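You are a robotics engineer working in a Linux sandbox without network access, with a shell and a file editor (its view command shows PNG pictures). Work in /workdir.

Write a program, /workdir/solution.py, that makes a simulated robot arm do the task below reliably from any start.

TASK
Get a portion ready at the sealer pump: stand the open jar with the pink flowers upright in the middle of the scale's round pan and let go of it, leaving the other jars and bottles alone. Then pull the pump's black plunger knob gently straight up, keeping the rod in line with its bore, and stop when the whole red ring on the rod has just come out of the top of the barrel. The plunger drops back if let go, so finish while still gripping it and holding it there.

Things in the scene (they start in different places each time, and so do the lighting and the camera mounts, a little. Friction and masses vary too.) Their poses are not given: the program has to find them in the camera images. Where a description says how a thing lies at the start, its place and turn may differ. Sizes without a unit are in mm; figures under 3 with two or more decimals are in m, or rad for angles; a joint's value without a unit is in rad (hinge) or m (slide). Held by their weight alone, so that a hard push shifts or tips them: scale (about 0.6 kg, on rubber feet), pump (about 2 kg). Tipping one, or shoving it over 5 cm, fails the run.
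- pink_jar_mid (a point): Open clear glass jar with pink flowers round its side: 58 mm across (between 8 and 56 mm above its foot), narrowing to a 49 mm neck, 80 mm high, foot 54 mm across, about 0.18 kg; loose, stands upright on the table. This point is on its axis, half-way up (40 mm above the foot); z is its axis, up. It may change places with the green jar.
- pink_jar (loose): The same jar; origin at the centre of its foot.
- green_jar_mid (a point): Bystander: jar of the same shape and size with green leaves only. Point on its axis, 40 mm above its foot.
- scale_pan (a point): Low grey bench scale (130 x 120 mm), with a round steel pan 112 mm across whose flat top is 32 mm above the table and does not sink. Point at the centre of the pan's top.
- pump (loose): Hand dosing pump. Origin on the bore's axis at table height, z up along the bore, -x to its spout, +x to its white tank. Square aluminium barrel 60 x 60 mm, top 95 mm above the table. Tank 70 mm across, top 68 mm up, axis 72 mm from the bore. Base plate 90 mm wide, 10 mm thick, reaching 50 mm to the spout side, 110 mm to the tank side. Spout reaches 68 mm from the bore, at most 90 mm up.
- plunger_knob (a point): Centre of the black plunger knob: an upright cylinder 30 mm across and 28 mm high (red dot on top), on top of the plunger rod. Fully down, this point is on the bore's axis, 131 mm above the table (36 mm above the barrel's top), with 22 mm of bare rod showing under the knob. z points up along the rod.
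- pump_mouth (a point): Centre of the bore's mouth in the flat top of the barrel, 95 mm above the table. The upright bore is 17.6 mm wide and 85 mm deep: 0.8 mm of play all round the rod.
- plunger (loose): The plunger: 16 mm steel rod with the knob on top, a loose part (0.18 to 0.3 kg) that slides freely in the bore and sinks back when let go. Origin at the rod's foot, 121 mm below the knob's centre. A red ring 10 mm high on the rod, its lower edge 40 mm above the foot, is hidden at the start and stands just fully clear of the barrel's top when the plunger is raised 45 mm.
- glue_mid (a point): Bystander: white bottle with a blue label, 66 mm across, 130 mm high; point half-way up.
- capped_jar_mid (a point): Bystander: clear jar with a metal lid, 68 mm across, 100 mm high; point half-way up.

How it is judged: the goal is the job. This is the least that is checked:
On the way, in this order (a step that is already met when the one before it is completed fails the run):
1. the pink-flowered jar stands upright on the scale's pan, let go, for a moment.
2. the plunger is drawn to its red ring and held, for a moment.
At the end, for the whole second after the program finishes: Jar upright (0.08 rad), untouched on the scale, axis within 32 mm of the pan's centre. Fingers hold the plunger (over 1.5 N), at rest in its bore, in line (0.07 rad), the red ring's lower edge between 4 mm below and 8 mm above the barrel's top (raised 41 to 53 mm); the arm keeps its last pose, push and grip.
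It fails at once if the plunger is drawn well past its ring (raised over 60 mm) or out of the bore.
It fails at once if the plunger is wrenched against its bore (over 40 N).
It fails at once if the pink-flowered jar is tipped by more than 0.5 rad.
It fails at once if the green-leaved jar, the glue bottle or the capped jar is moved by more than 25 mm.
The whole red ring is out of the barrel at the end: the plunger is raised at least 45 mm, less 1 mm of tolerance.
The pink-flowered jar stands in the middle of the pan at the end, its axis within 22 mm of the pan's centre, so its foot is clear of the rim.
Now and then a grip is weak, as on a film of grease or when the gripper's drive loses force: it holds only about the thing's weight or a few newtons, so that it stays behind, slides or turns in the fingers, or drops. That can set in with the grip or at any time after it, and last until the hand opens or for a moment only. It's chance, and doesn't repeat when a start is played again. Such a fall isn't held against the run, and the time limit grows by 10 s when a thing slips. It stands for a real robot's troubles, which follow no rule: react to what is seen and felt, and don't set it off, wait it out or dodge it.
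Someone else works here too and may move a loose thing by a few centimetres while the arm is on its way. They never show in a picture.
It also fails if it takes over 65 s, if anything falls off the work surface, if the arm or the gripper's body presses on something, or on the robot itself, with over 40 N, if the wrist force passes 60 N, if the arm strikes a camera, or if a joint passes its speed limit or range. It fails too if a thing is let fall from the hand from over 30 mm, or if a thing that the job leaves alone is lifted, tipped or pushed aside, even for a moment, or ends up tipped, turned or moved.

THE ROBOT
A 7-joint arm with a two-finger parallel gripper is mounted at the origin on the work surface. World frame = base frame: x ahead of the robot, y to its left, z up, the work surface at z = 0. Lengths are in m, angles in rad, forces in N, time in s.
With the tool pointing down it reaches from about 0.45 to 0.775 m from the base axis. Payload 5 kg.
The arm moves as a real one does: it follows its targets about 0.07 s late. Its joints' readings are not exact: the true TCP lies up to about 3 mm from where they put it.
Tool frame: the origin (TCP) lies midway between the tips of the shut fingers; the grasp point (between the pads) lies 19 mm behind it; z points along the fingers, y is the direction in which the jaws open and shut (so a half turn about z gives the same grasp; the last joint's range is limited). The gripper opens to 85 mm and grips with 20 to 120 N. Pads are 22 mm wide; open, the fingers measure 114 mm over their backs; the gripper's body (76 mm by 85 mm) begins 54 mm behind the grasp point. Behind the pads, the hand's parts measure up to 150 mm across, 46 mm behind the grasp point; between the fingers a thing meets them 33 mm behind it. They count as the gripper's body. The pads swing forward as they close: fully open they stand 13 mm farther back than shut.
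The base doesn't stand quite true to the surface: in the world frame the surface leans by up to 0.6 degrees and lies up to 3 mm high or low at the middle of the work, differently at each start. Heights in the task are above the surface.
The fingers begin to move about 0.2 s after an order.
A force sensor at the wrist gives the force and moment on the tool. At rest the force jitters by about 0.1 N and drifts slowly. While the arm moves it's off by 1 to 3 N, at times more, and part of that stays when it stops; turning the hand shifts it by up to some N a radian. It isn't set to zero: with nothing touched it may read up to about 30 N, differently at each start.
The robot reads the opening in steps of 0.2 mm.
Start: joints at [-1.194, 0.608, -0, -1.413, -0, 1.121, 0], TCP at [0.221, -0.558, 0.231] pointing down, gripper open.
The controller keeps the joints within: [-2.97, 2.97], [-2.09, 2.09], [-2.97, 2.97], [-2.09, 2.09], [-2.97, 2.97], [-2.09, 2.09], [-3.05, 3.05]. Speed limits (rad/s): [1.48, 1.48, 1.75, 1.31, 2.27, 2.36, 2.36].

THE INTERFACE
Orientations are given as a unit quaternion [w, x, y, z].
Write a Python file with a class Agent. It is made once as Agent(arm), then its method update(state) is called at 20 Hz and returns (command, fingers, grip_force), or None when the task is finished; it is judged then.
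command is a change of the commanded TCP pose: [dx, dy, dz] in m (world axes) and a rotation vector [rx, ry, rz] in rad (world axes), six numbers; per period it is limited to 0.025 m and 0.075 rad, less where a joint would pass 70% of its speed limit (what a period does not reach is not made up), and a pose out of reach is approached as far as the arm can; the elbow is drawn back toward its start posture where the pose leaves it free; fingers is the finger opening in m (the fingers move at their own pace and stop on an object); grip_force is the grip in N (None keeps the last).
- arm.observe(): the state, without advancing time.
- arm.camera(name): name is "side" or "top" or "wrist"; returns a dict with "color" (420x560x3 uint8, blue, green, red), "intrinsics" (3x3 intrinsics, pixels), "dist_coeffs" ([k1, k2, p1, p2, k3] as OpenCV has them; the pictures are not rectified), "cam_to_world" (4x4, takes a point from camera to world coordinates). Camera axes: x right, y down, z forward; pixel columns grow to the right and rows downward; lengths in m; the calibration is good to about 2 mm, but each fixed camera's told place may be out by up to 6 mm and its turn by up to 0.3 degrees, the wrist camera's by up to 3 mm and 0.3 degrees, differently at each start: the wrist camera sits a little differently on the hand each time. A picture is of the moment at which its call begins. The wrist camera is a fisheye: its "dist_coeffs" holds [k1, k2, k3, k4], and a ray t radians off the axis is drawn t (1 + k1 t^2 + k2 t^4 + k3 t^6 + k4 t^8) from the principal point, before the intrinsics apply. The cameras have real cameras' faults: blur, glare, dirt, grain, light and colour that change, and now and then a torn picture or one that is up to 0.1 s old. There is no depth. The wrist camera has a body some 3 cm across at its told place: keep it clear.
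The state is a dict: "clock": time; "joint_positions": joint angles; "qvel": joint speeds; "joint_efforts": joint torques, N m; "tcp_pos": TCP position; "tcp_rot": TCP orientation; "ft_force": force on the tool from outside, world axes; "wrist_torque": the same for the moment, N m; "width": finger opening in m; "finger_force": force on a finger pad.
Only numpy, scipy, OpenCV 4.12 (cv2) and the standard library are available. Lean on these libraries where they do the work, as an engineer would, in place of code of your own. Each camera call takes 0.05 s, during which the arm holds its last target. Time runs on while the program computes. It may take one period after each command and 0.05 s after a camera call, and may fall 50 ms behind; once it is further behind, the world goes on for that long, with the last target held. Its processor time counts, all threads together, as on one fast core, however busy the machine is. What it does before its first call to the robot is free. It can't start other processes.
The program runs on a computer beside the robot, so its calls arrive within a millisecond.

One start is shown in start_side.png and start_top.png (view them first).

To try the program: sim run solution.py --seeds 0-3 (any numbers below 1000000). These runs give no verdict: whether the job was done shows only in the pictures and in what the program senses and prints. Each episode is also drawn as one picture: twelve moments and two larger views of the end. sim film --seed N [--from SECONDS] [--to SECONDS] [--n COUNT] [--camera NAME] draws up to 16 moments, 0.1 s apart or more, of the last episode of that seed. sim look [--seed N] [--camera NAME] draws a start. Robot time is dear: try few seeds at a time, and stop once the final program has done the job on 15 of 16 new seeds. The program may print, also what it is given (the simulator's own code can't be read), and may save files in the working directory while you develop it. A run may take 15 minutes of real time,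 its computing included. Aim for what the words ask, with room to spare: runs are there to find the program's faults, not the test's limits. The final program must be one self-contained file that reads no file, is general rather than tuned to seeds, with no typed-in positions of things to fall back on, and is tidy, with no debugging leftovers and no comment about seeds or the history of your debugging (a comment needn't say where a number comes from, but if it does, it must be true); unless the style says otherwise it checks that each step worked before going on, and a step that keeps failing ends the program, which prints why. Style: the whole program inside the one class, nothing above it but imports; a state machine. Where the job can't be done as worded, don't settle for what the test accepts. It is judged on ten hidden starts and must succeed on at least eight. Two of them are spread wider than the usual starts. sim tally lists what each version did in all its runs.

View /workdir/start_side.png

View /workdir/start_top.png

```bash
cd /workdir; ls -la; sim --help; sim run --help; sim look --help; sim film --help; nproc; python3 -V
```

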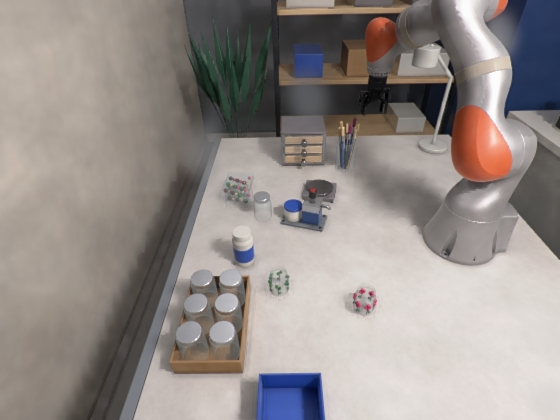

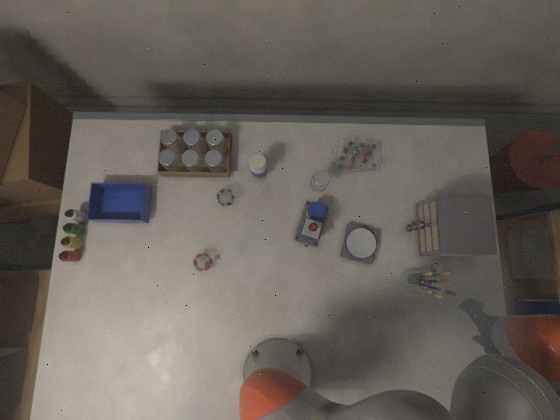

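```text
total 624
drwxr-xr-x  3 agent agent   4096 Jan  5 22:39 .
drwxr-xr-x 23 root  root    4096 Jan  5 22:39 ..
drwxr-xr-x  2 agent agent   4096 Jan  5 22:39 pics
-rw-r--r--  1 agent agent 233090 Jan  1  1970 start_side.png
-rw-r--r--  1 agent agent 391629 Jan  1  1970 start_top.png
usage: sim [-h] {run,look,film,tally} ...

positional arguments:
  {run,look,film,tally}

options:
  -h, --help            show this help message and exit
usage: sim run [-h] [--seeds SEEDS] [--film] program

positional arguments:
  program

options:
  -h, --help     show this help message and exit
  --seeds SEEDS
  --film
usage: sim look [-h] [--seed SEED] [--camera CAMERA]

options:
  -h, --help       show this help message and exit
  --seed SEED
  --camera CAMERA
usage: sim film [-h] [--seed SEED] [--from START] [--to STOP] [--n N]
                [--camera CAMERA]

options:
  -h, --help       show this help message and exit
  --seed SEED
  --from START
  --to STOP
  --n N
  --camera CAMERA
4
Python 3.13.15
```

```bash
cd /workdir; ls -la . pics; sim tally; for s in 1 2 3; do sim look --seed $s; done; sim look --seed 1 --camera wrist; ls pics; python3 -c "import cv2,scipy,numpy;print(cv2.__version__,scipy.__version__,numpy.__version__)"; python3 -c "import matplotlib"
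```

```text
.:
total 624
drwxr-xr-x  3 agent agent   4096 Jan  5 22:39 .
drwxr-xr-x 23 root  root    4096 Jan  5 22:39 ..
drwxr-xr-x  2 agent agent   4096 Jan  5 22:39 pics
-rw-r--r--  1 agent agent 233090 Jan  1  1970 start_side.png
-rw-r--r--  1 agent agent 391629 Jan  1  1970 start_top.png

pics:
total 8
drwxr-xr-x 2 agent agent 4096 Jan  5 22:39 .
drwxr-xr-x 3 agent agent 4096 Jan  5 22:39 ..
no runs yet
picture: /workdir/pics/look_1.png
picture: /workdir/pics/look_2.png
picture: /workdir/pics/look_3.png
picture: /workdir/pics/look_4.png
look_1.png
look_2.png
look_3.png
look_4.png
4.12.0 1.16.1 2.3.5
Traceback (most recent call last):
  File "<string>", line 1, in <module>
    import matplotlib
ModuleNotFoundError: No module named 'matplotlib'
```

View /workdir/pics/look_1.png

View /workdir/pics/look_2.png

View /workdir/pics/look_4.png

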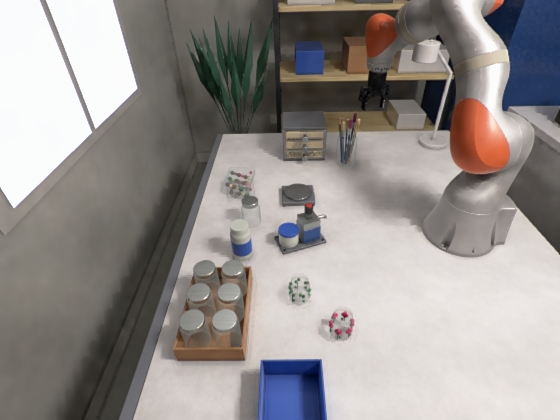

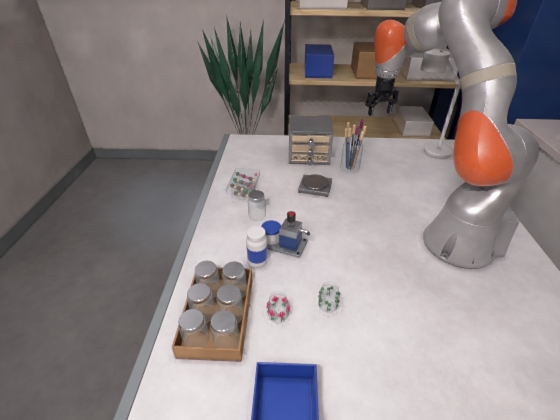

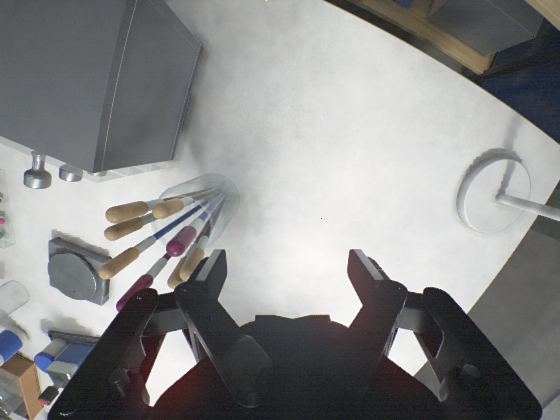

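```bash
mkdir -p /workdir/dev /workdir/data; cd /workdir; cat > dev/probe0.py <<'EOF'
import numpy as np, pickle, time, os
class Agent:
    def __init__(s, arm): s.arm=arm
    def update(s, st):
        d={'state':st}
        for n in ('side','top','wrist'):
            d[n]=[s.arm.camera(n) for _ in range(3 if n!='wrist' else 1)]
        f='/workdir/data/start_%d.pkl'%time.time_ns()
        pickle.dump(d,open(f,'wb')); print(f)
        return None
EOF
time sim run dev/probe0.py --seeds 0-11; ls data pics
```

```text
seed 0: ran (1.65 s)
  peaks (forces smoothed over 0.04 s; joint_speed as a share of its limit): {'wrist_N': 0.04, 'joint_speed': 0.0}
  printed:
    /workdir/data/start_1799214238694454157.pkl
seed 1: ran (1.65 s)
  peaks (forces smoothed over 0.04 s; joint_speed as a share of its limit): {'wrist_N': 0.03, 'joint_speed': 0.0}
  printed:
    /workdir/data/start_1799214237934316504.pkl
seed 2: ran (1.65 s)
  peaks (forces smoothed over 0.04 s; joint_speed as a share of its limit): {'wrist_N': 0.02, 'joint_speed': 0.0}
  printed:
    /workdir/data/start_1799214237768730665.pkl
seed 3: ran (1.65 s)
  peaks (forces smoothed over 0.04 s; joint_speed as a share of its limit): {'wrist_N': 0.03, 'joint_speed': 0.0}
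  printed:
    /workdir/data/start_1799214237586240025.pkl
seed 4: ran (1.65 s)
  peaks (forces smoothed over 0.04 s; joint_speed as a share of its limit): {'wrist_N': 0.02, 'joint_speed': 0.0}
  printed:
    /workdir/data/start_1799214245695130405.pkl
seed 5: ran (1.65 s)
  peaks (forces smoothed over 0.04 s; joint_speed as a share of its limit): {'wrist_N': 0.02, 'joint_speed': 0.0}
  printed:
    /workdir/data/start_1799214245907162726.pkl
seed 6: ran (1.65 s)
  peaks (forces smoothed over 0.04 s; joint_speed as a share of its limit): {'wrist_N': 0.05, 'joint_speed': 0.0}
  printed:
    /workdir/data/start_1799214246232034839.pkl
seed 7: ran (1.65 s)
  peaks (forces smoothed over 0.04 s; joint_speed as a share of its limit): {'wrist_N': 0.03, 'joint_speed': 0.0}
  printed:
    /workdir/data/start_1799214246823003991.pkl
seed 8: ran (1.65 s)
  peaks (forces smoothed over 0.04 s; joint_speed as a share of its limit): {'wrist_N': 0.03, 'joint_speed': 0.0}
  printed:
    /workdir/data/start_1799214254263133523.pkl
seed 9: ran (1.65 s)
  peaks (forces smoothed over 0.04 s; joint_speed as a share of its limit): {'wrist_N': 0.03, 'joint_speed': 0.0}
  printed:
    /workdir/data/start_1799214253904006496.pkl
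seed 10: ran (1.65 s)
  peaks (forces smoothed over 0.04 s; joint_speed as a share of its limit): {'wrist_N': 0.05, 'joint_speed': 0.0}
  printed:
    /workdir/data/start_1799214254703833528.pkl
seed 11: ran (1.65 s)
  peaks (forces smoothed over 0.04 s; joint_speed as a share of its limit): {'wrist_N': 0.02, 'joint_speed': 0.0}
  printed:
    /workdir/data/start_1799214255169544791.pkl
12 run
data:
start_1799214237586240025.pkl
start_1799214237768730665.pkl
start_1799214237934316504.pkl
start_1799214238694454157.pkl
start_1799214245695130405.pkl
start_1799214245907162726.pkl
start_1799214246232034839.pkl
start_1799214246823003991.pkl
start_1799214253904006496.pkl
start_1799214254263133523.pkl
start_1799214254703833528.pkl
start_1799214255169544791.pkl

pics:
look_1.png
look_2.png
look_3.png
look_4.png

real	0m24.834s
user	0m0.031s
sys	0m0.009s
```

```bash
cd /workdir/data; i=0; for t in 38694454157 37934316504 37768730665 37586240025 45695130405 45907162726 46232034839 46823003991 54263133523 53904006496 54703833528 55169544791; do [ -f start_17992142$t.pkl ] && mv start_17992142$t.pkl s$i.pkl; i=$((i+1)); done; ls; cd ..
cat > dev/v0.py <<'EOF'
import pickle, numpy as np, cv2
from scipy.spatial.transform import Rotation as R
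np.set_printoptions(precision=4,suppress=True,linewidth=150)
for i in (0,1):
    d=pickle.load(open(f'data/s{i}.pkl','rb'))
    print(d['state'])
    for n in ('side','top','wrist'):
        c=d[n][0]; print(n,list(c),c['intrinsics'],c['dist_coeffs'],c['cam_to_world'],sep='\n')
    st=d['state']; T=np.eye(4); T[:3,:3]=R.from_quat(st['tcp_rot'],scalar_first=True).as_matrix(); T[:3,3]=st['tcp_pos']
    print('tool',T); print('cam in tool',np.linalg.inv(T)@d['wrist'][0]['cam_to_world'])
for n,box in (('top',(150,120,420,320)),('side',(190,160,430,350))):
    ims=[]
    for i in range(12):
        d=pickle.load(open(f'data/s{i}.pkl','rb'))
        im=d[n][0]['color'][box[1]:box[3],box[0]:box[2]]
        ims.append(cv2.resize(im,None,fx=1.8,fy=1.8,interpolation=cv2.INTER_CUBIC))
    cv2.imwrite(f'pics/m_{n}.png',np.vstack([np.hstack(ims[k:k+4]) for k in (0,4,8)]))
EOF
python3 dev/v0.py
```

View /workdir/pics/m_top.png

View /workdir/pics/m_side.png

```text
s0.pkl
s1.pkl
s10.pkl
s11.pkl
s2.pkl
s3.pkl
s4.pkl
s5.pkl
s6.pkl
s7.pkl
s8.pkl
s9.pkl
{'clock': 0.0, 'joint_positions': array([-1.194 ,  0.6078,  0.    , -1.4132,  0.    ,  1.1206,  0.    ]), 'qvel': array([-0.0013, -0.0005, -0.0007,  0.0004,  0.0002,  0.0021,  0.0004]), 'joint_efforts': array([ -0.1517, -58.0594,  -0.4807,  23.9951,  -0.6597,  -0.0118,   0.0505]), 'tcp_pos': array([ 0.2208, -0.5579,  0.2313]), 'tcp_rot': array([ 0.    ,  0.827 , -0.5622,  0.    ]), 'ft_force': array([  6.3407,  12.3404, -20.68  ]), 'wrist_torque': array([ 0.3988, -0.021 ,  0.1076]), 'finger_force': 0.0, 'width': 0.08541}
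side
['color', 'intrinsics', 'dist_coeffs', 'cam_to_world']
[[342.9737   0.     283.7088]
 [  0.     342.5712 212.5975]
 [  0.       0.       1.    ]]
[-0.0529  0.0582  0.0001  0.0002 -0.0191]
[[-0.9995 -0.0301  0.0114  0.6048]
 [-0.0275  0.6144 -0.7885  0.887 ]
 [ 0.0168 -0.7885 -0.6149  0.8046]
 [ 0.      0.      0.      1.    ]]
top
['color', 'intrinsics', 'dist_coeffs', 'cam_to_world']
[[320.8888   0.     280.62  ]
 [  0.     320.9413 202.71  ]
 [  0.       0.       1.    ]]
[-0.0328  0.0366 -0.0002  0.     -0.0126]
[[-0.0251 -0.9767  0.2132  0.3729]
 [-0.9997  0.0262  0.0023 -0.0194]
 [-0.0078 -0.2131 -0.977   1.2199]
 [ 0.      0.      0.      1.    ]]
wrist
['color', 'intrinsics', 'dist_coeffs', 'cam_to_world']
[[207.4188   0.     279.5   ]
 [  0.     207.9    209.5   ]
 [  0.       0.       1.    ]]
[0.3497 0.0012 0.     0.    ]
[[-0.9295 -0.3518 -0.1109  0.255 ]
 [-0.3689  0.8865  0.2795 -0.6265]
 [ 0.      0.3007 -0.9537  0.3727]
 [ 0.      0.      0.      1.    ]]
tool [[ 0.3679 -0.9299  0.      0.2208]
 [-0.9299 -0.3679 -0.     -0.5579]
 [ 0.     -0.     -1.      0.2313]
 [ 0.      0.      0.      1.    ]]
cam in tool [[ 0.001  -0.9537 -0.3007  0.0764]
 [ 1.      0.0009  0.0003 -0.0066]
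 [-0.     -0.3007  0.9537 -0.1414]
 [ 0.      0.      0.      1.    ]]
{'clock': 0.0, 'joint_positions': array([-1.194 ,  0.6078,  0.    , -1.4132,  0.    ,  1.1206, -0.    ]), 'qvel': array([-0.0009, -0.    ,  0.0011,  0.0011,  0.0006,  0.0006,  0.0005]), 'joint_efforts': array([  0.4235, -58.0953,  -0.1856,  24.0239,  -0.5857,   0.016 ,   0.0496]), 'tcp_pos': array([ 0.2208, -0.5579,  0.2313]), 'tcp_rot': array([-0.    ,  0.827 , -0.5622, -0.    ]), 'ft_force': array([  1.8801, -11.655 ,  -5.3297]), 'wrist_torque': array([ 0.033 , -0.0105,  0.016 ]), 'finger_force': 0.0, 'width': 0.08541}
side
['color', 'intrinsics', 'dist_coeffs', 'cam_to_world']
[[342.9737   0.     283.7088]
 [  0.     342.5712 212.5975]
 [  0.       0.       1.    ]]
[-0.0529  0.0582  0.0001  0.0002 -0.0191]
[[-1.      0.0089  0.0031  0.6109]
 [ 0.003   0.6161 -0.7876  0.9062]
 [-0.0089 -0.7876 -0.6161  0.8107]
 [ 0.      0.      0.      1.    ]]
top
['color', 'intrinsics', 'dist_coeffs', 'cam_to_world']
[[320.8888   0.     280.62  ]
 [  0.     320.9413 202.71  ]
 [  0.       0.       1.    ]]
[-0.0328  0.0366 -0.0002  0.     -0.0126]
[[-0.0396 -0.9763  0.213   0.3655]
 [-0.9992  0.0406  0.0002 -0.0014]
 [-0.0088 -0.2128 -0.9771  1.2403]
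 [ 0.      0.      0.      1.    ]]
wrist
['color', 'intrinsics', 'dist_coeffs', 'cam_to_world']
[[207.4188   0.     279.5   ]
 [  0.     207.9    209.5   ]
 [  0.       0.       1.    ]]
[0.3497 0.0012 0.     0.    ]
[[-0.9295 -0.3518 -0.1109  0.255 ]
 [-0.3689  0.8865  0.2795 -0.6265]
 [ 0.      0.3007 -0.9537  0.3727]
 [ 0.      0.      0.      1.    ]]
tool [[ 0.3679 -0.9298 -0.      0.2208]
 [-0.9298 -0.3679  0.     -0.5579]
 [-0.     -0.     -1.      0.2313]
 [ 0.      0.      0.      1.    ]]
cam in tool [[ 0.001  -0.9537 -0.3007  0.0764]
 [ 1.      0.0009  0.0003 -0.0066]
 [-0.     -0.3007  0.9537 -0.1414]
 [ 0.      0.      0.      1.    ]]
```

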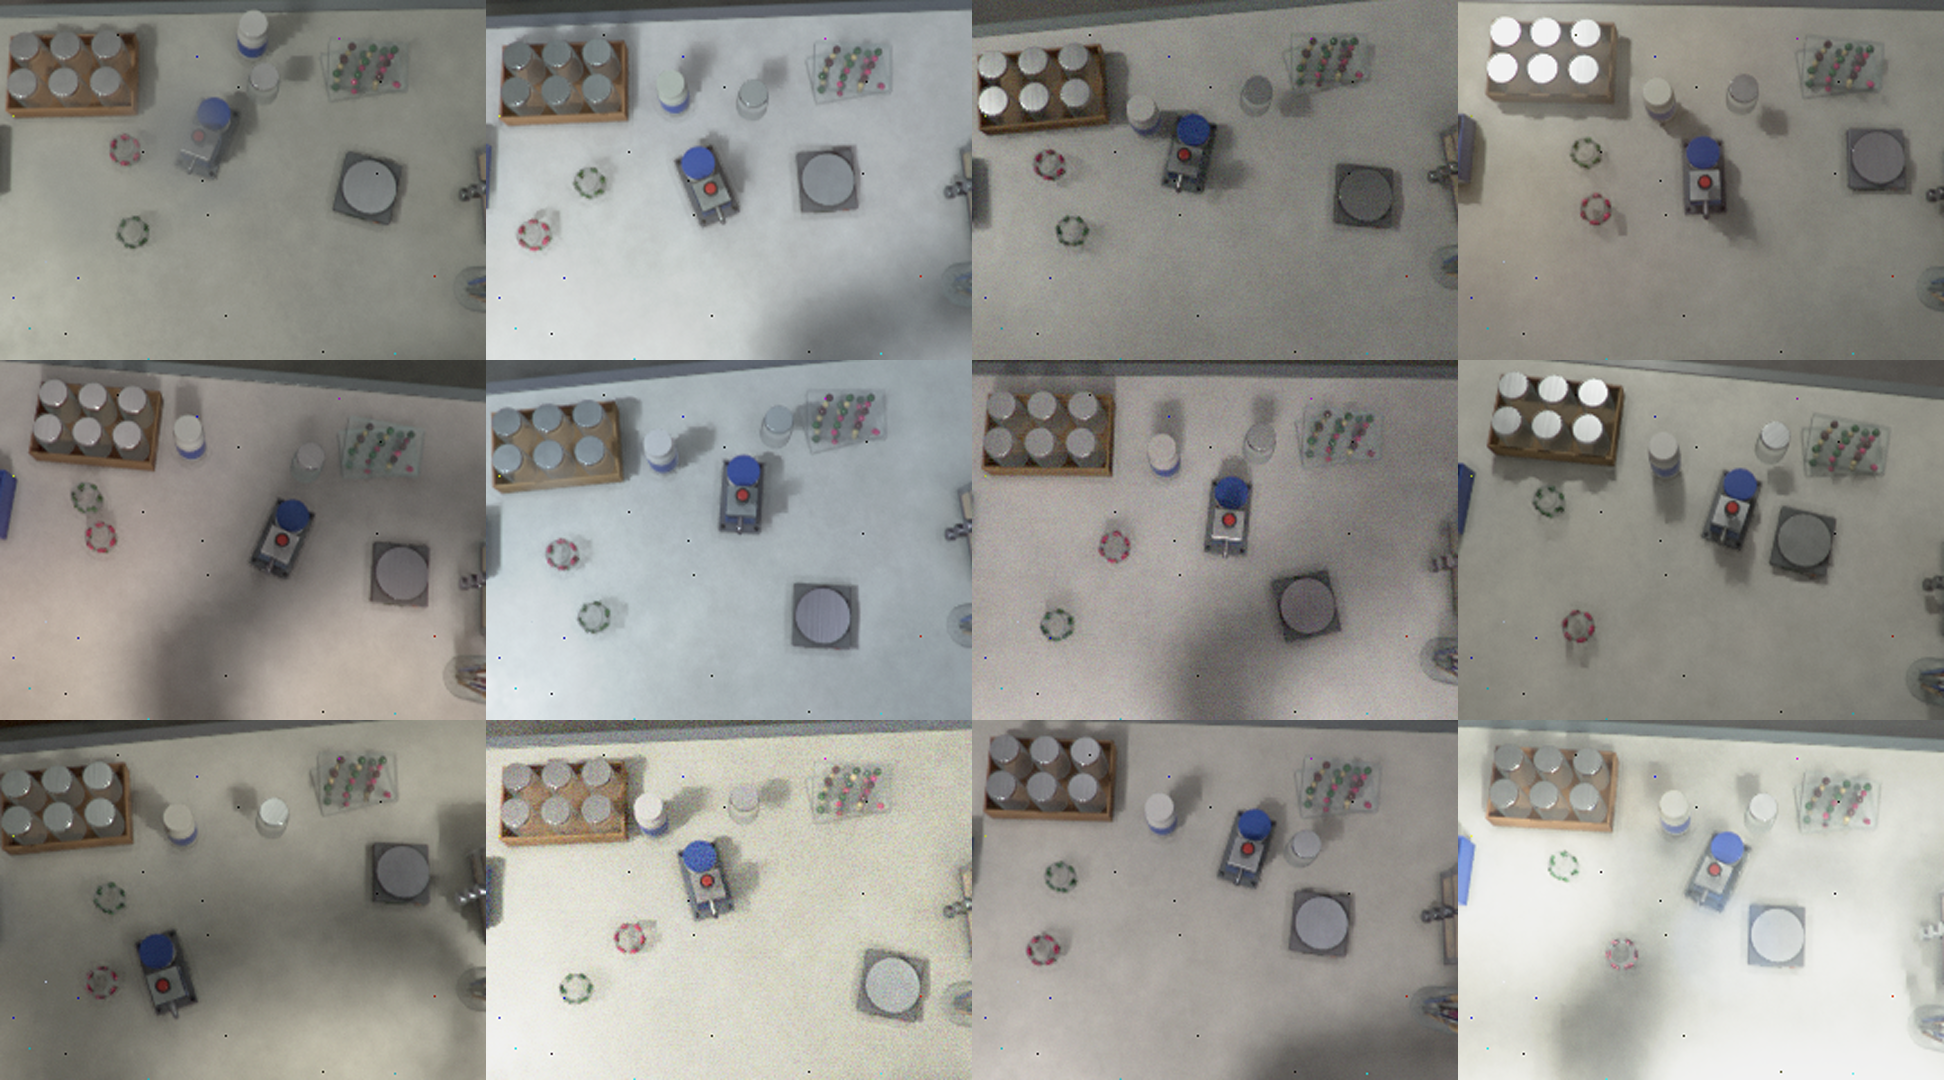

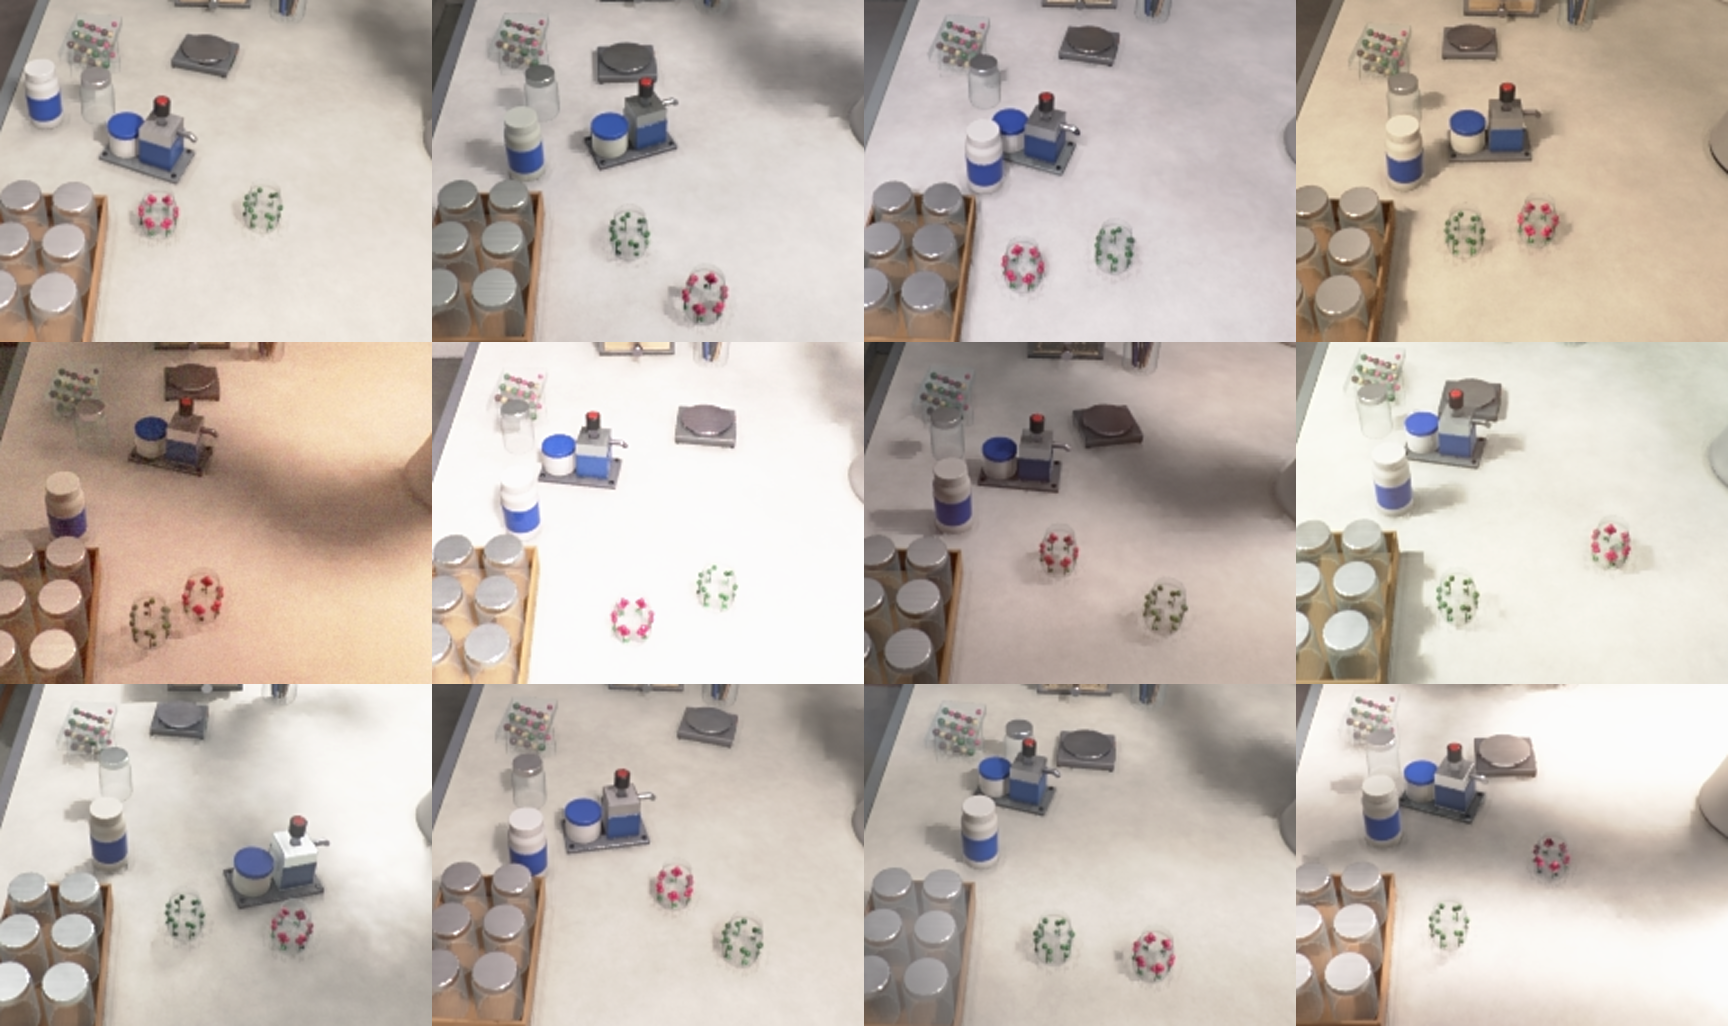

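```bash
cd /workdir; cat > dev/v1.py <<'EOF'
import pickle, numpy as np, cv2
def plan(shot, centre, half, z, step, fish=False):
    T=shot['cam_to_world']; n=tuple(int(round(2*h/step))+1 for h in half)
    o=np.array([centre[0]-half[0],centre[1]-half[1],z])
    H=T[:3,:3].T@np.column_stack([[step,0,0],[0,step,0],o-T[:3,3]])
    lens=cv2.fisheye if fish else cv2
    m=lens.initUndistortRectifyMap(shot['intrinsics'],np.asarray(shot['dist_coeffs']),np.linalg.inv(H),np.eye(3),n,cv2.CV_32FC1)
    return cv2.remap(shot['color'],*m,cv2.INTER_LINEAR,borderMode=cv2.BORDER_REPLICATE)
if __name__=='__main__':
    rows=[]
    for n in ('top','side'):
        r=[]
        for i in (0,4,8,11):
            d=pickle.load(open(f'data/s{i}.pkl','rb'))
            s=dict(d[n][0]); s['color']=np.median([c['color'] for c in d[n]],0).astype(np.uint8)
            p=plan(s,(0.6,0),(0.4,0.7),0.04,0.0025)
            for x in np.arange(0.2,1.01,0.1): cv2.putText(p,'%.1f'%x,(int((x-.2)/.0025),10),0,0.3,(0,0,255)); cv2.line(p,(int((x-.2)/.0025),0),(int((x-.2)/.0025),20),(0,0,255))
            for y in np.arange(-.6,.7,0.1): cv2.putText(p,'_%.1f'%y,(0,int((y+.7)/.0025)),0,0.3,(0,0,255))
            r.append(p)
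        rows.append(np.hstack(r))
    cv2.imwrite('pics/o.png',cv2.resize(np.vstack(rows),None,fx=1.3,fy=1.3))
EOF
python3 dev/v1.py
```

View /workdir/pics/o.png

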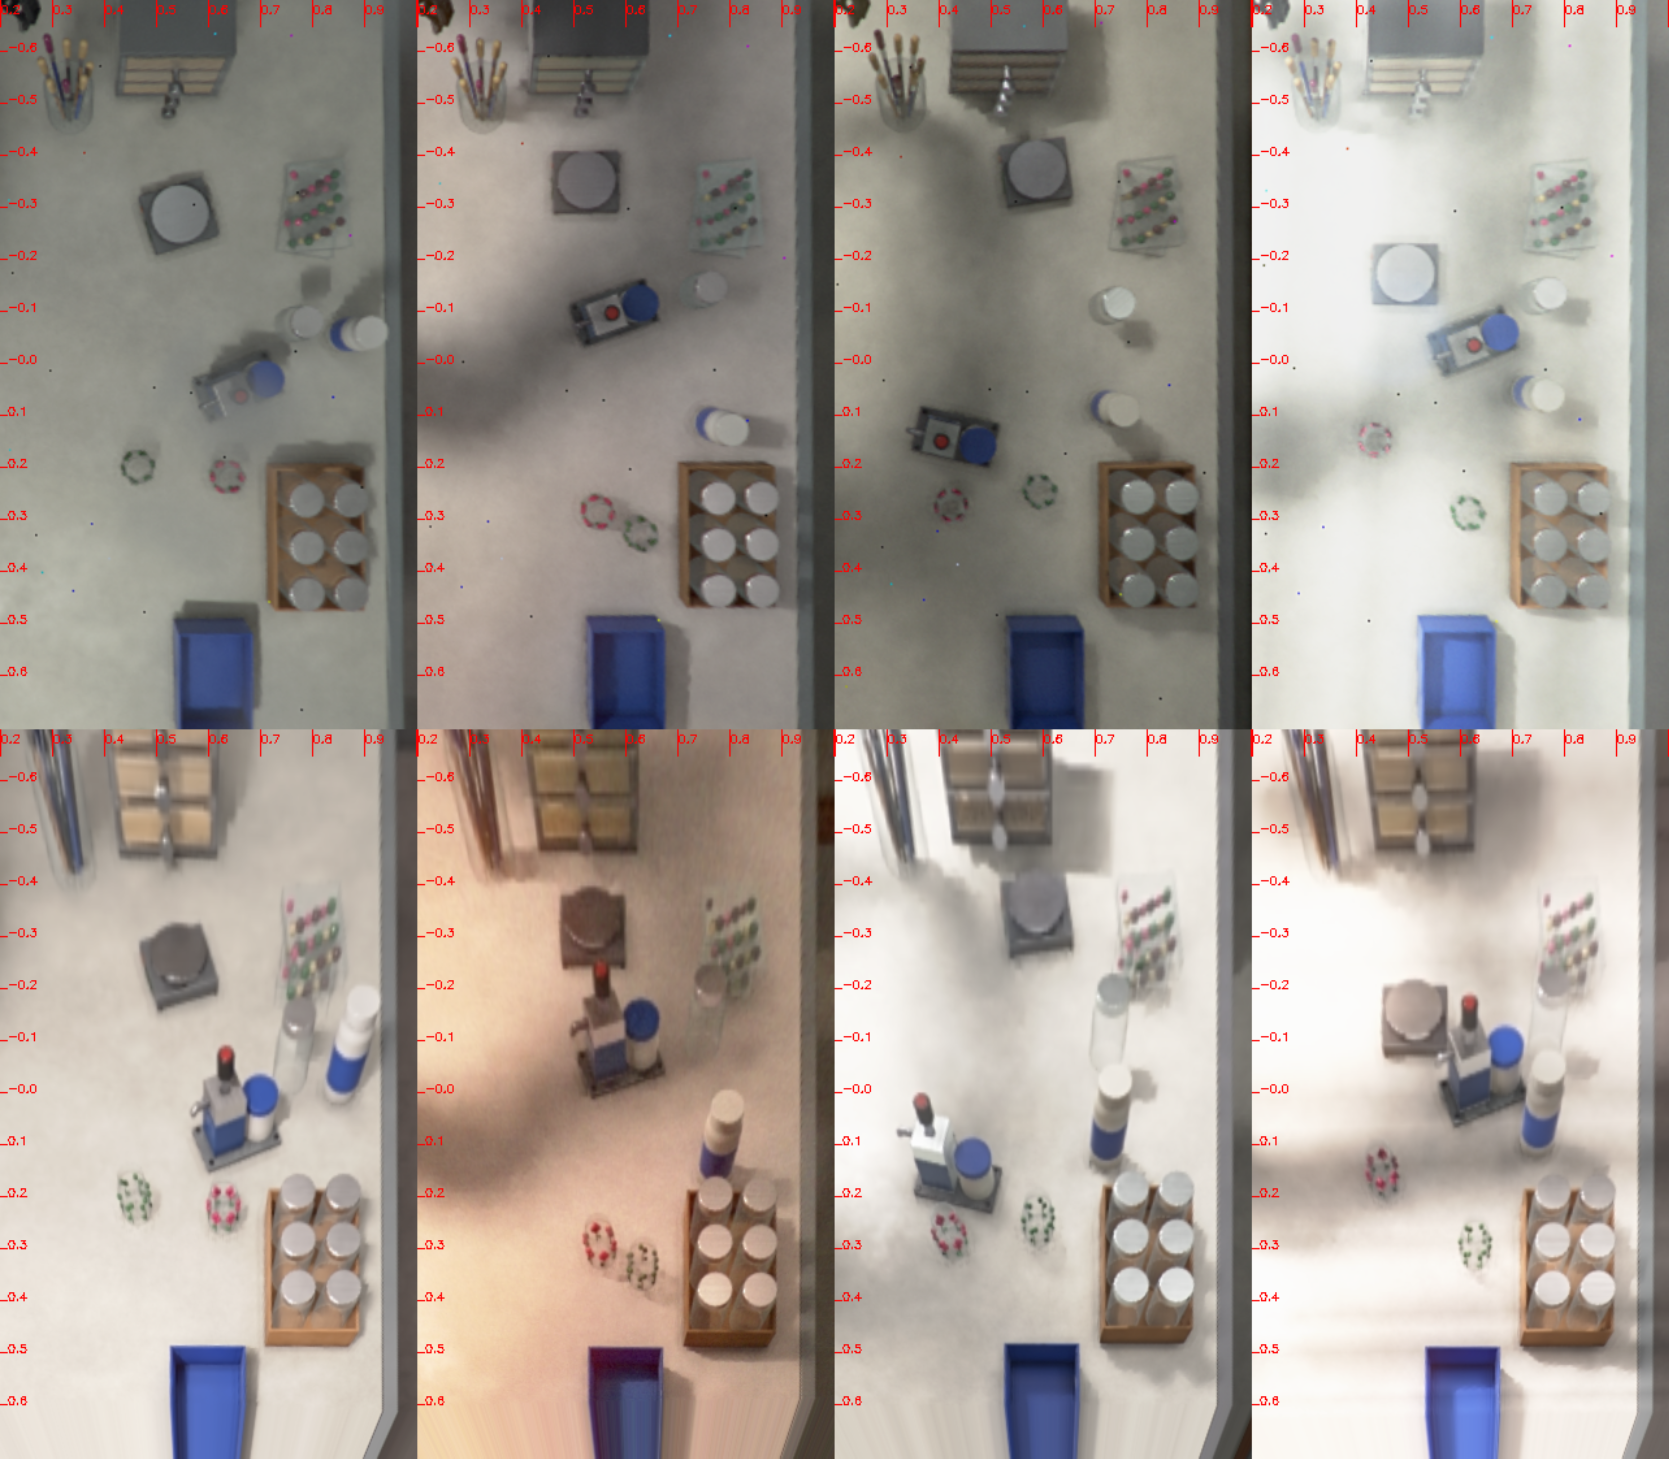

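```bash
cd /workdir; cat > dev/v2.py <<'EOF'
import pickle, numpy as np, cv2, time
from v1 import plan
cv2.setNumThreads(1)
np.set_printoptions(precision=3,suppress=True,linewidth=200)
S=0.003; C=(0.55,0); Hf=(0.39,0.6)
def tints(p):
    l=np.log(p.astype(np.float32)+15)
    l-=np.median(l[::4,::4].reshape(-1,3),0)
    b,g,r=cv2.split(l)
    return dict(red=r-g-np.maximum(g-b,0), green=g-np.maximum(r,b), blue=b-np.maximum(r,g), grey=(b+g+r)/3)
def rad(reach):
    n=int(reach/S); y,x=np.mgrid[-n:n+1,-n:n+1]*S; return x,y,np.hypot(x,y)
def match(m,t,floor):
    t=cv2.GaussianBlur(t.astype(np.float32),(0,0),1); t=t-t.mean(); t/=t.std()*t.size
    var=cv2.blur(m*m,t.shape)-cv2.blur(m,t.shape)**2
    return cv2.filter2D(m,-1,t)/np.sqrt(np.maximum(var,0)+floor**2)
def edges(g,floor):
    g=cv2.GaussianBlur(g.astype(np.float32),(0,0),0.8)
    x,y=cv2.Sobel(g,-1,1,0,scale=1/8),cv2.Sobel(g,-1,0,1,scale=1/8)
    n=x*x+y*y+floor**2
    return (x*x-y*y)/n,2*x*y/n
def outline(e,mask):
    k=edges(mask,1.0); w=np.hypot(*k).sum()
    return sum(cv2.filter2D(a,-1,b/w) for a,b in zip(e,k))
def peak(s):
    _,v,_,p=cv2.minMaxLoc(s); s=s.copy(); cv2.circle(s,p,int(.05/S),-9,-1)
    return np.array(p)*S+np.array(C)-Hf, round(v,2), round(float(s.max()),2)
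ims=[]
for i in range(12):
    d=pickle.load(open(f'data/s{i}.pkl','rb')); t0=time.time()
    sh={}
    for n in ('top','side'):
        s=dict(d[n][0]); s['color']=np.median([c['color'] for c in d[n]],0).astype(np.uint8); sh[n]=s
    V=lambda n,z: tints(plan(sh[n],C,Hf,z,S))
    sl=lambda s: cv2.dilate(s,np.ones((11,11)))
    out={}
    x,y,r=rad(0.05); a,b=V('top',.04),V('side',.04)
    for k,c in (('pink','red'),('green','green')):
        out[k]=peak(match(np.maximum(a[c],0),abs(r-.029)<.004,.015)+sl(match(np.maximum(b[c],0),r<.036,.02)))
    x,y,r=rad(0.024); a,b=V('top',.145),V('side',.145)
    kn=match(a['red'],r<.009,.03)+sl(match(b['red'],r<.01,.03))
    out['knob']=peak(kn)
    x,y,r=rad(0.05); a,b=V('top',.068),V('side',.068)
    out['tank']=peak(match(a['blue'],r<.035,.03)+sl(match(b['blue'],r<.035,.03)))
    x,y,r=rad(0.1); a,b=V('top',.03),V('side',.03); e=edges(a['grey'],.01)
    sq=np.max([outline(e,(abs(x*np.cos(t)+y*np.sin(t))<.0625)&(abs(y*np.cos(t)-x*np.sin(t))<.0625)) for t in np.arange(0,np.pi/2,np.pi/20)],0)
    ci=outline(e,r<.056)
    out['sq']=peak(sq); out['ci']=peak(ci); out['scale']=peak(ci+cv2.dilate(sq,np.ones((5,5)))+.5*sl(match(-b['grey'],r<.07,.03)))
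    x,y,r=rad(0.05); a,b=V('top',.1),V('side',.1)
    print(i,round(time.time()-t0,2),*[f'{k} {v[0]} {v[1]}/{v[2]}' for k,v in out.items()])
EOF
PYTHONPATH=dev python3 dev/v2.py
```

```text
Traceback (most recent call last):
  File "/workdir/dev/v2.py", line 1, in <module>
    import pickle, numpy as np, cv2, time
ModuleNotFoundError: No module named 'cv2'
```

```bash
cd /workdir; python3 dev/v2.py
```

```text
0 0.32 pink [0.637 0.216] 1.27/0.82 green [0.463 0.198] 1.0/0.61 knob [0.637 0.054] 1.79/1.29 tank [0.703 0.027] 1.84/1.25 sq [ 0.541 -0.288] 0.75/0.55 ci [ 0.547 -0.291] 0.95/0.49 scale [ 0.547 -0.291] 2.09/1.16
1 0.25 pink [0.463 0.396] 1.22/0.71 green [0.568 0.279] 1.05/0.66 knob [0.529 0.024] 1.85/1.09 tank [0.598 0.048] 1.91/1.13 sq [ 0.55  -0.222] 0.8/0.54 ci [ 0.556 -0.222] 0.87/0.52 scale [ 0.556 -0.222] 2.07/1.27
2 0.25 pink [0.637 0.324] 1.23/0.74 green [0.49  0.282] 0.95/0.66 knob [0.607 0.033] 1.84/1.31 tank [0.676 0.012] 1.82/1.42 sq [ 0.502 -0.336] 0.81/0.6 ci [ 0.508 -0.336] 0.77/0.56 scale [ 0.508 -0.333] 1.98/1.4
3 0.27 pink [0.478 0.213] 1.28/0.66 green [0.598 0.24 ] 0.83/0.68 knob [ 0.526 -0.015] 1.82/1.28 tank [ 0.598 -0.009] 1.93/1.36 sq [ 0.592 -0.378] 0.69/0.51 ci [ 0.601 -0.381] 0.82/0.6 scale [ 0.601 -0.381] 1.91/1.35
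4 0.26 pink [0.547 0.285] 1.26/0.92 green [0.628 0.324] 0.61/0.56 knob [ 0.556 -0.09 ] 1.78/1.26 tank [ 0.625 -0.114] 1.86/1.2 sq [ 0.526 -0.354] 0.86/0.56 ci [ 0.526 -0.357] 0.84/0.59 scale [ 0.526 -0.357] 2.07/1.24
5 0.27 pink [0.562 0.327] 1.25/0.79 green [0.427 0.267] 0.86/0.38 knob [ 0.622 -0.054] 1.83/1.28 tank [ 0.694 -0.066] 1.87/1.4 sq [ 0.379 -0.198] 0.87/0.56 ci [ 0.379 -0.195] 0.88/0.51 scale [ 0.379 -0.195] 2.16/1.18
6 0.24 pink [0.55  0.177] 1.24/0.75 green [0.391 0.282] 0.62/0.5 knob [ 0.595 -0.06 ] 1.8/1.3 tank [ 0.667 -0.066] 1.91/1.13 sq [ 0.436 -0.225] 0.8/0.57 ci [ 0.436 -0.225] 0.87/0.57 scale [ 0.436 -0.225] 2.04/1.11
7 0.25 pink [0.361 0.216] 1.25/0.63 green [0.613 0.315] 1.01/0.59 knob [ 0.613 -0.066] 1.78/1.28 tank [ 0.685 -0.081] 1.88/1.36 sq [ 0.577 -0.228] 0.72/0.56 ci [ 0.586 -0.225] 0.84/0.52 scale [ 0.586 -0.225] 1.93/1.23
8 0.26 pink [0.424 0.27 ] 1.18/0.65 green [0.592 0.243] 0.94/0.52 knob [0.403 0.135] 1.85/1.33 tank [0.472 0.153] 1.94/1.17 sq [ 0.586 -0.369] 0.77/0.68 ci [ 0.589 -0.378] 0.87/0.56 scale [ 0.589 -0.378] 1.92/1.24
9 0.25 pink [0.502 0.192] 1.26/0.68 green [0.403 0.3  ] 0.85/0.53 knob [0.595 0.024] 1.81/1.27 tank [0.664 0.039] 1.85/1.54 sq [ 0.385 -0.351] 0.68/0.55 ci [ 0.382 -0.351] 0.93/0.52 scale [ 0.382 -0.351] 1.97/1.22
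10 0.24 pink [0.427 0.318] 1.19/0.69 green [0.583 0.291] 0.96/0.54 knob [ 0.634 -0.096] 1.82/1.32 tank [ 0.703 -0.114] 1.85/1.12 sq [ 0.493 -0.261] 0.74/0.61 ci [ 0.499 -0.264] 0.92/0.53 scale [ 0.499 -0.264] 2.03/1.18
11 0.25 pink [0.436 0.144] 1.21/0.68 green [0.613 0.285] 1.11/0.47 knob [ 0.604 -0.033] 1.84/1.14 tank [ 0.67 -0.06] 1.89/1.24 sq [ 0.496 -0.174] 0.85/0.58 ci [ 0.496 -0.177] 0.86/0.5 scale [ 0.496 -0.177] 1.92/1.21
```

```bash
cd /workdir; cat > dev/probe1.py <<'EOF'
import numpy as np, pickle, glob
from scipy.spatial.transform import Rotation as R
POS={0:((.637,.216),(.637,.054),(.547,-.291)),4:((.547,.285),(.556,-.09),(.526,-.357)),8:((.424,.27),(.403,.135),(.589,-.378)),11:((.436,.144),(.604,-.033),(.496,-.177))}
class Agent:
    def __init__(s, arm):
        s.arm=arm; s.g=s.run(); s.log=[]; s.shots=[]
        s.ref={i:pickle.load(open(f'/workdir/data/s{i}.pkl','rb'))['top'][0]['cam_to_world'] for i in POS}
    def update(s, st):
        s.st=st; s.log.append(st); return next(s.g,None)
    def move(s,xy,z,turn,v=.3):
        a=s.c; b=np.array([np.hypot(*xy),np.arctan2(xy[1],xy[0]),z,turn])
        f=lambda c:np.array([c[0]*np.cos(c[1]),c[0]*np.sin(c[1]),c[2],0,0,c[1]+c[3]])
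        n=int(max(np.linalg.norm((f(a)-f(b))[:3])/v,abs(f(a)[5]-f(b)[5])/1.4,.3)*1.5*20)+1
        for k in range(1,n+1):
            u=k/n; c=a+(b-a)*u*u*(3-2*u); yield f(c)-f(s.c),.085,None; s.c=c
        for k in range(6): yield np.zeros(6),.085,None
        print(round(s.st['clock'],2),np.round((s.st['tcp_pos']-f(b)[:3])*1000,2),np.round(s.st['joint_positions'],2),np.round(s.st['ft_force'],1))
    def snap(s,tag): s.shots.append((tag,s.st,[s.arm.camera('wrist') for _ in range(3)]))
    def run(s):
        T=s.arm.camera('top')['cam_to_world']; i=min(s.ref,key=lambda i:abs(s.ref[i]-T).sum()); jar,knob,pan=POS[i]
        p=s.st['tcp_pos']; s.c=np.array([np.hypot(*p[:2]),np.arctan2(p[1],p[0]),p[2],0])
        yield from s.move(p[:2],.3,0)
        yield from s.move(pan,.3,0); s.snap('pan')
        yield from s.move(knob,.19,0); s.snap('knob')
        yield from s.move(knob,.19,1.57); s.snap('knob')
        yield from s.move(knob,.19,-1.57); s.snap('knob')
        yield from s.move(jar,.19,0); s.snap('jar')
        yield from s.move(jar,.13,0); s.snap('jar')
        pickle.dump((s.shots,s.log),open(f'/workdir/data/f{i}.pkl','wb'))
EOF
sim run dev/probe1.py --seeds 0,4,8,11
cat > dev/v3.py <<'EOF'
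import pickle,cv2,numpy as np
rows=[]
for i in (0,4,8,11):
    sh,_=pickle.load(open(f'data/f{i}.pkl','rb'))
    rows.append(np.hstack([sh[k][2][0]['color'] for k in (0,1,5)]))
cv2.imwrite('pics/o.png',np.vstack(rows))
EOF
python3 dev/v3.py
```

View /workdir/pics/o.png

```text
seed 0: ran (16.45 s)
  peaks (forces smoothed over 0.04 s; joint_speed as a share of its limit): {'wrist_N': 2.39, 'joint_speed': 0.54}
  printed:
    0.85 [ 0.   -0.    0.01] [-1.19  0.55  0.   -1.33  0.    1.27 -0.  ] [  6.3  12.4 -20.8]
    3.3 [-0.01  0.    0.  ] [-0.58  0.6   0.15 -1.25 -0.09  1.3   0.05] [  5.6  12.3 -20.9]
    5.65 [-0.01  0.01 -0.01] [-0.01  0.74  0.16 -1.3  -0.12  1.1   0.08] [  4.7  11.7 -20.5]
    7.8 [-0.01  0.01 -0.  ] [-0.1   0.76  0.31 -1.3  -0.23  1.12 -1.42] [  5.8  10.1 -20.7]
    11.65 [-0.01 -0.   -0.01] [ 0.25  0.75 -0.27 -1.3   0.21  1.11  1.44] [  6.5  12.5 -20.7]
    14.05 [-0.01  0.    0.  ] [ 0.25  0.82  0.14 -1.16 -0.11  1.17  0.07] [  4.6  11.5 -20.7]
    15.0 [-0.01  0.   -0.01] [ 0.27  0.89  0.1  -1.2  -0.09  1.06  0.05] [  4.7  11.4 -20.7]
seed 4: ran (16.2 s)
  peaks (forces smoothed over 0.04 s; joint_speed as a share of its limit): {'wrist_N': 2.35, 'joint_speed': 0.54}
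  printed:
    0.85 [-0.   -0.01  0.01] [-1.19  0.55 -0.   -1.33 -0.    1.27  0.  ] [-14.1  -0.8  -4.5]
    3.0 [0. 0. 0.] [-0.67  0.64  0.13 -1.19 -0.08  1.32  0.05] [-14.1  -1.2  -4.4]
    4.95 [-0.01  0.   -0.  ] [-0.27  0.59  0.16 -1.58 -0.11  0.99  0.08] [-13.4  -1.3  -4.3]
    7.1 [-0.01 -0.   -0.01] [-0.39  0.6   0.32 -1.58 -0.22  1.   -1.41] [-12.9  -0.9  -4.1]
    10.95 [-0.01  0.01 -0.  ] [ 0.04  0.6  -0.28 -1.58  0.19  0.99  1.43] [-14.4  -0.7  -4.2]
    13.8 [-0.01 -0.   -0.  ] [ 0.34  0.7   0.22 -1.39 -0.16  1.07  0.11] [-13.2  -1.1  -4.3]
    14.75 [-0.01  0.01 -0.01] [ 0.38  0.77  0.16 -1.42 -0.13  0.95  0.09] [-13.2  -1.2  -4.1]
seed 8: ran (17.25 s)
  peaks (forces smoothed over 0.04 s; joint_speed as a share of its limit): {'wrist_N': 2.32, 'joint_speed': 0.55}; upsets: ['pink_jar was moved 16 mm at 15.2 s']
  printed:
    0.85 [ 0. -0.  0.] [-1.19  0.55  0.   -1.33 -0.    1.27  0.  ] [-0.   0.7 10.1]
    3.2 [ 0.    0.   -0.01] [-0.62  0.81  0.11 -0.89 -0.08  1.44  0.04] [ 0.4  0.9 10.3]
    6.45 [0.01 0.   0.  ] [ 0.11  0.32  0.24 -2.   -0.1   0.83  0.09] [ 1.2  1.1 10.3]
    8.6 [ 0.01 -0.   -0.  ] [-0.03  0.34  0.41 -2.   -0.18  0.84 -1.41] [ 1.   2.4 10.5]
    12.45 [ 0. -0. -0.] [ 0.54  0.32 -0.26 -2.    0.11  0.83  1.47] [-0.2  0.8 10.4]
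    14.85 [ 0.01  0.   -0.  ] [ 0.46  0.47  0.14 -1.77 -0.08  0.91  0.06] [ 1.3  1.2 10.1]
    15.8 [-0.01  0.01 -0.01] [ 0.49  0.56  0.1  -1.81 -0.07  0.77  0.06] [ 1.4  1.3 10.2]
seed 11: ran (16.0 s)
  peaks (forces smoothed over 0.04 s; joint_speed as a share of its limit): {'wrist_N': 2.35, 'joint_speed': 0.54}
  printed:
    0.85 [ 0.   -0.01  0.01] [-1.19  0.55 -0.   -1.33  0.    1.27 -0.  ] [-9.7  5.9 -7.4]
    3.5 [ 0.   -0.    0.01] [-0.5   0.39  0.2  -1.58 -0.08  1.19  0.07] [-9.4  6.2 -7.2]
    5.05 [-0.   -0.01 -0.  ] [-0.17  0.67  0.18 -1.43 -0.13  1.05  0.09] [-9.1  6.4 -7.4]
    7.2 [ 0.   -0.01  0.  ] [-0.27  0.69  0.32 -1.43 -0.23  1.06 -1.41] [-9.3  6.8 -7.2]
    11.05 [ 0.   -0.02  0.01] [ 0.13  0.68 -0.28 -1.43  0.2   1.06  1.43] [-9.7  5.9 -7. ]
    13.6 [-0.   -0.01  0.01] [ 0.15  0.39  0.21 -1.9  -0.1   0.86  0.09] [-9.3  6.4 -7.3]
    14.55 [-0.   -0.01 -0.  ] [ 0.19  0.49  0.16 -1.94 -0.11  0.72  0.1 ] [-9.2  6.3 -7. ]
seed 0 drawn, picture: /workdir/pics/film_16_0.png
seed 4 drawn, picture: /workdir/pics/film_16_4.png
seed 8 drawn, picture: /workdir/pics/film_16_8.png
seed 11 drawn, picture: /workdir/pics/film_16_11.png
4 run
```

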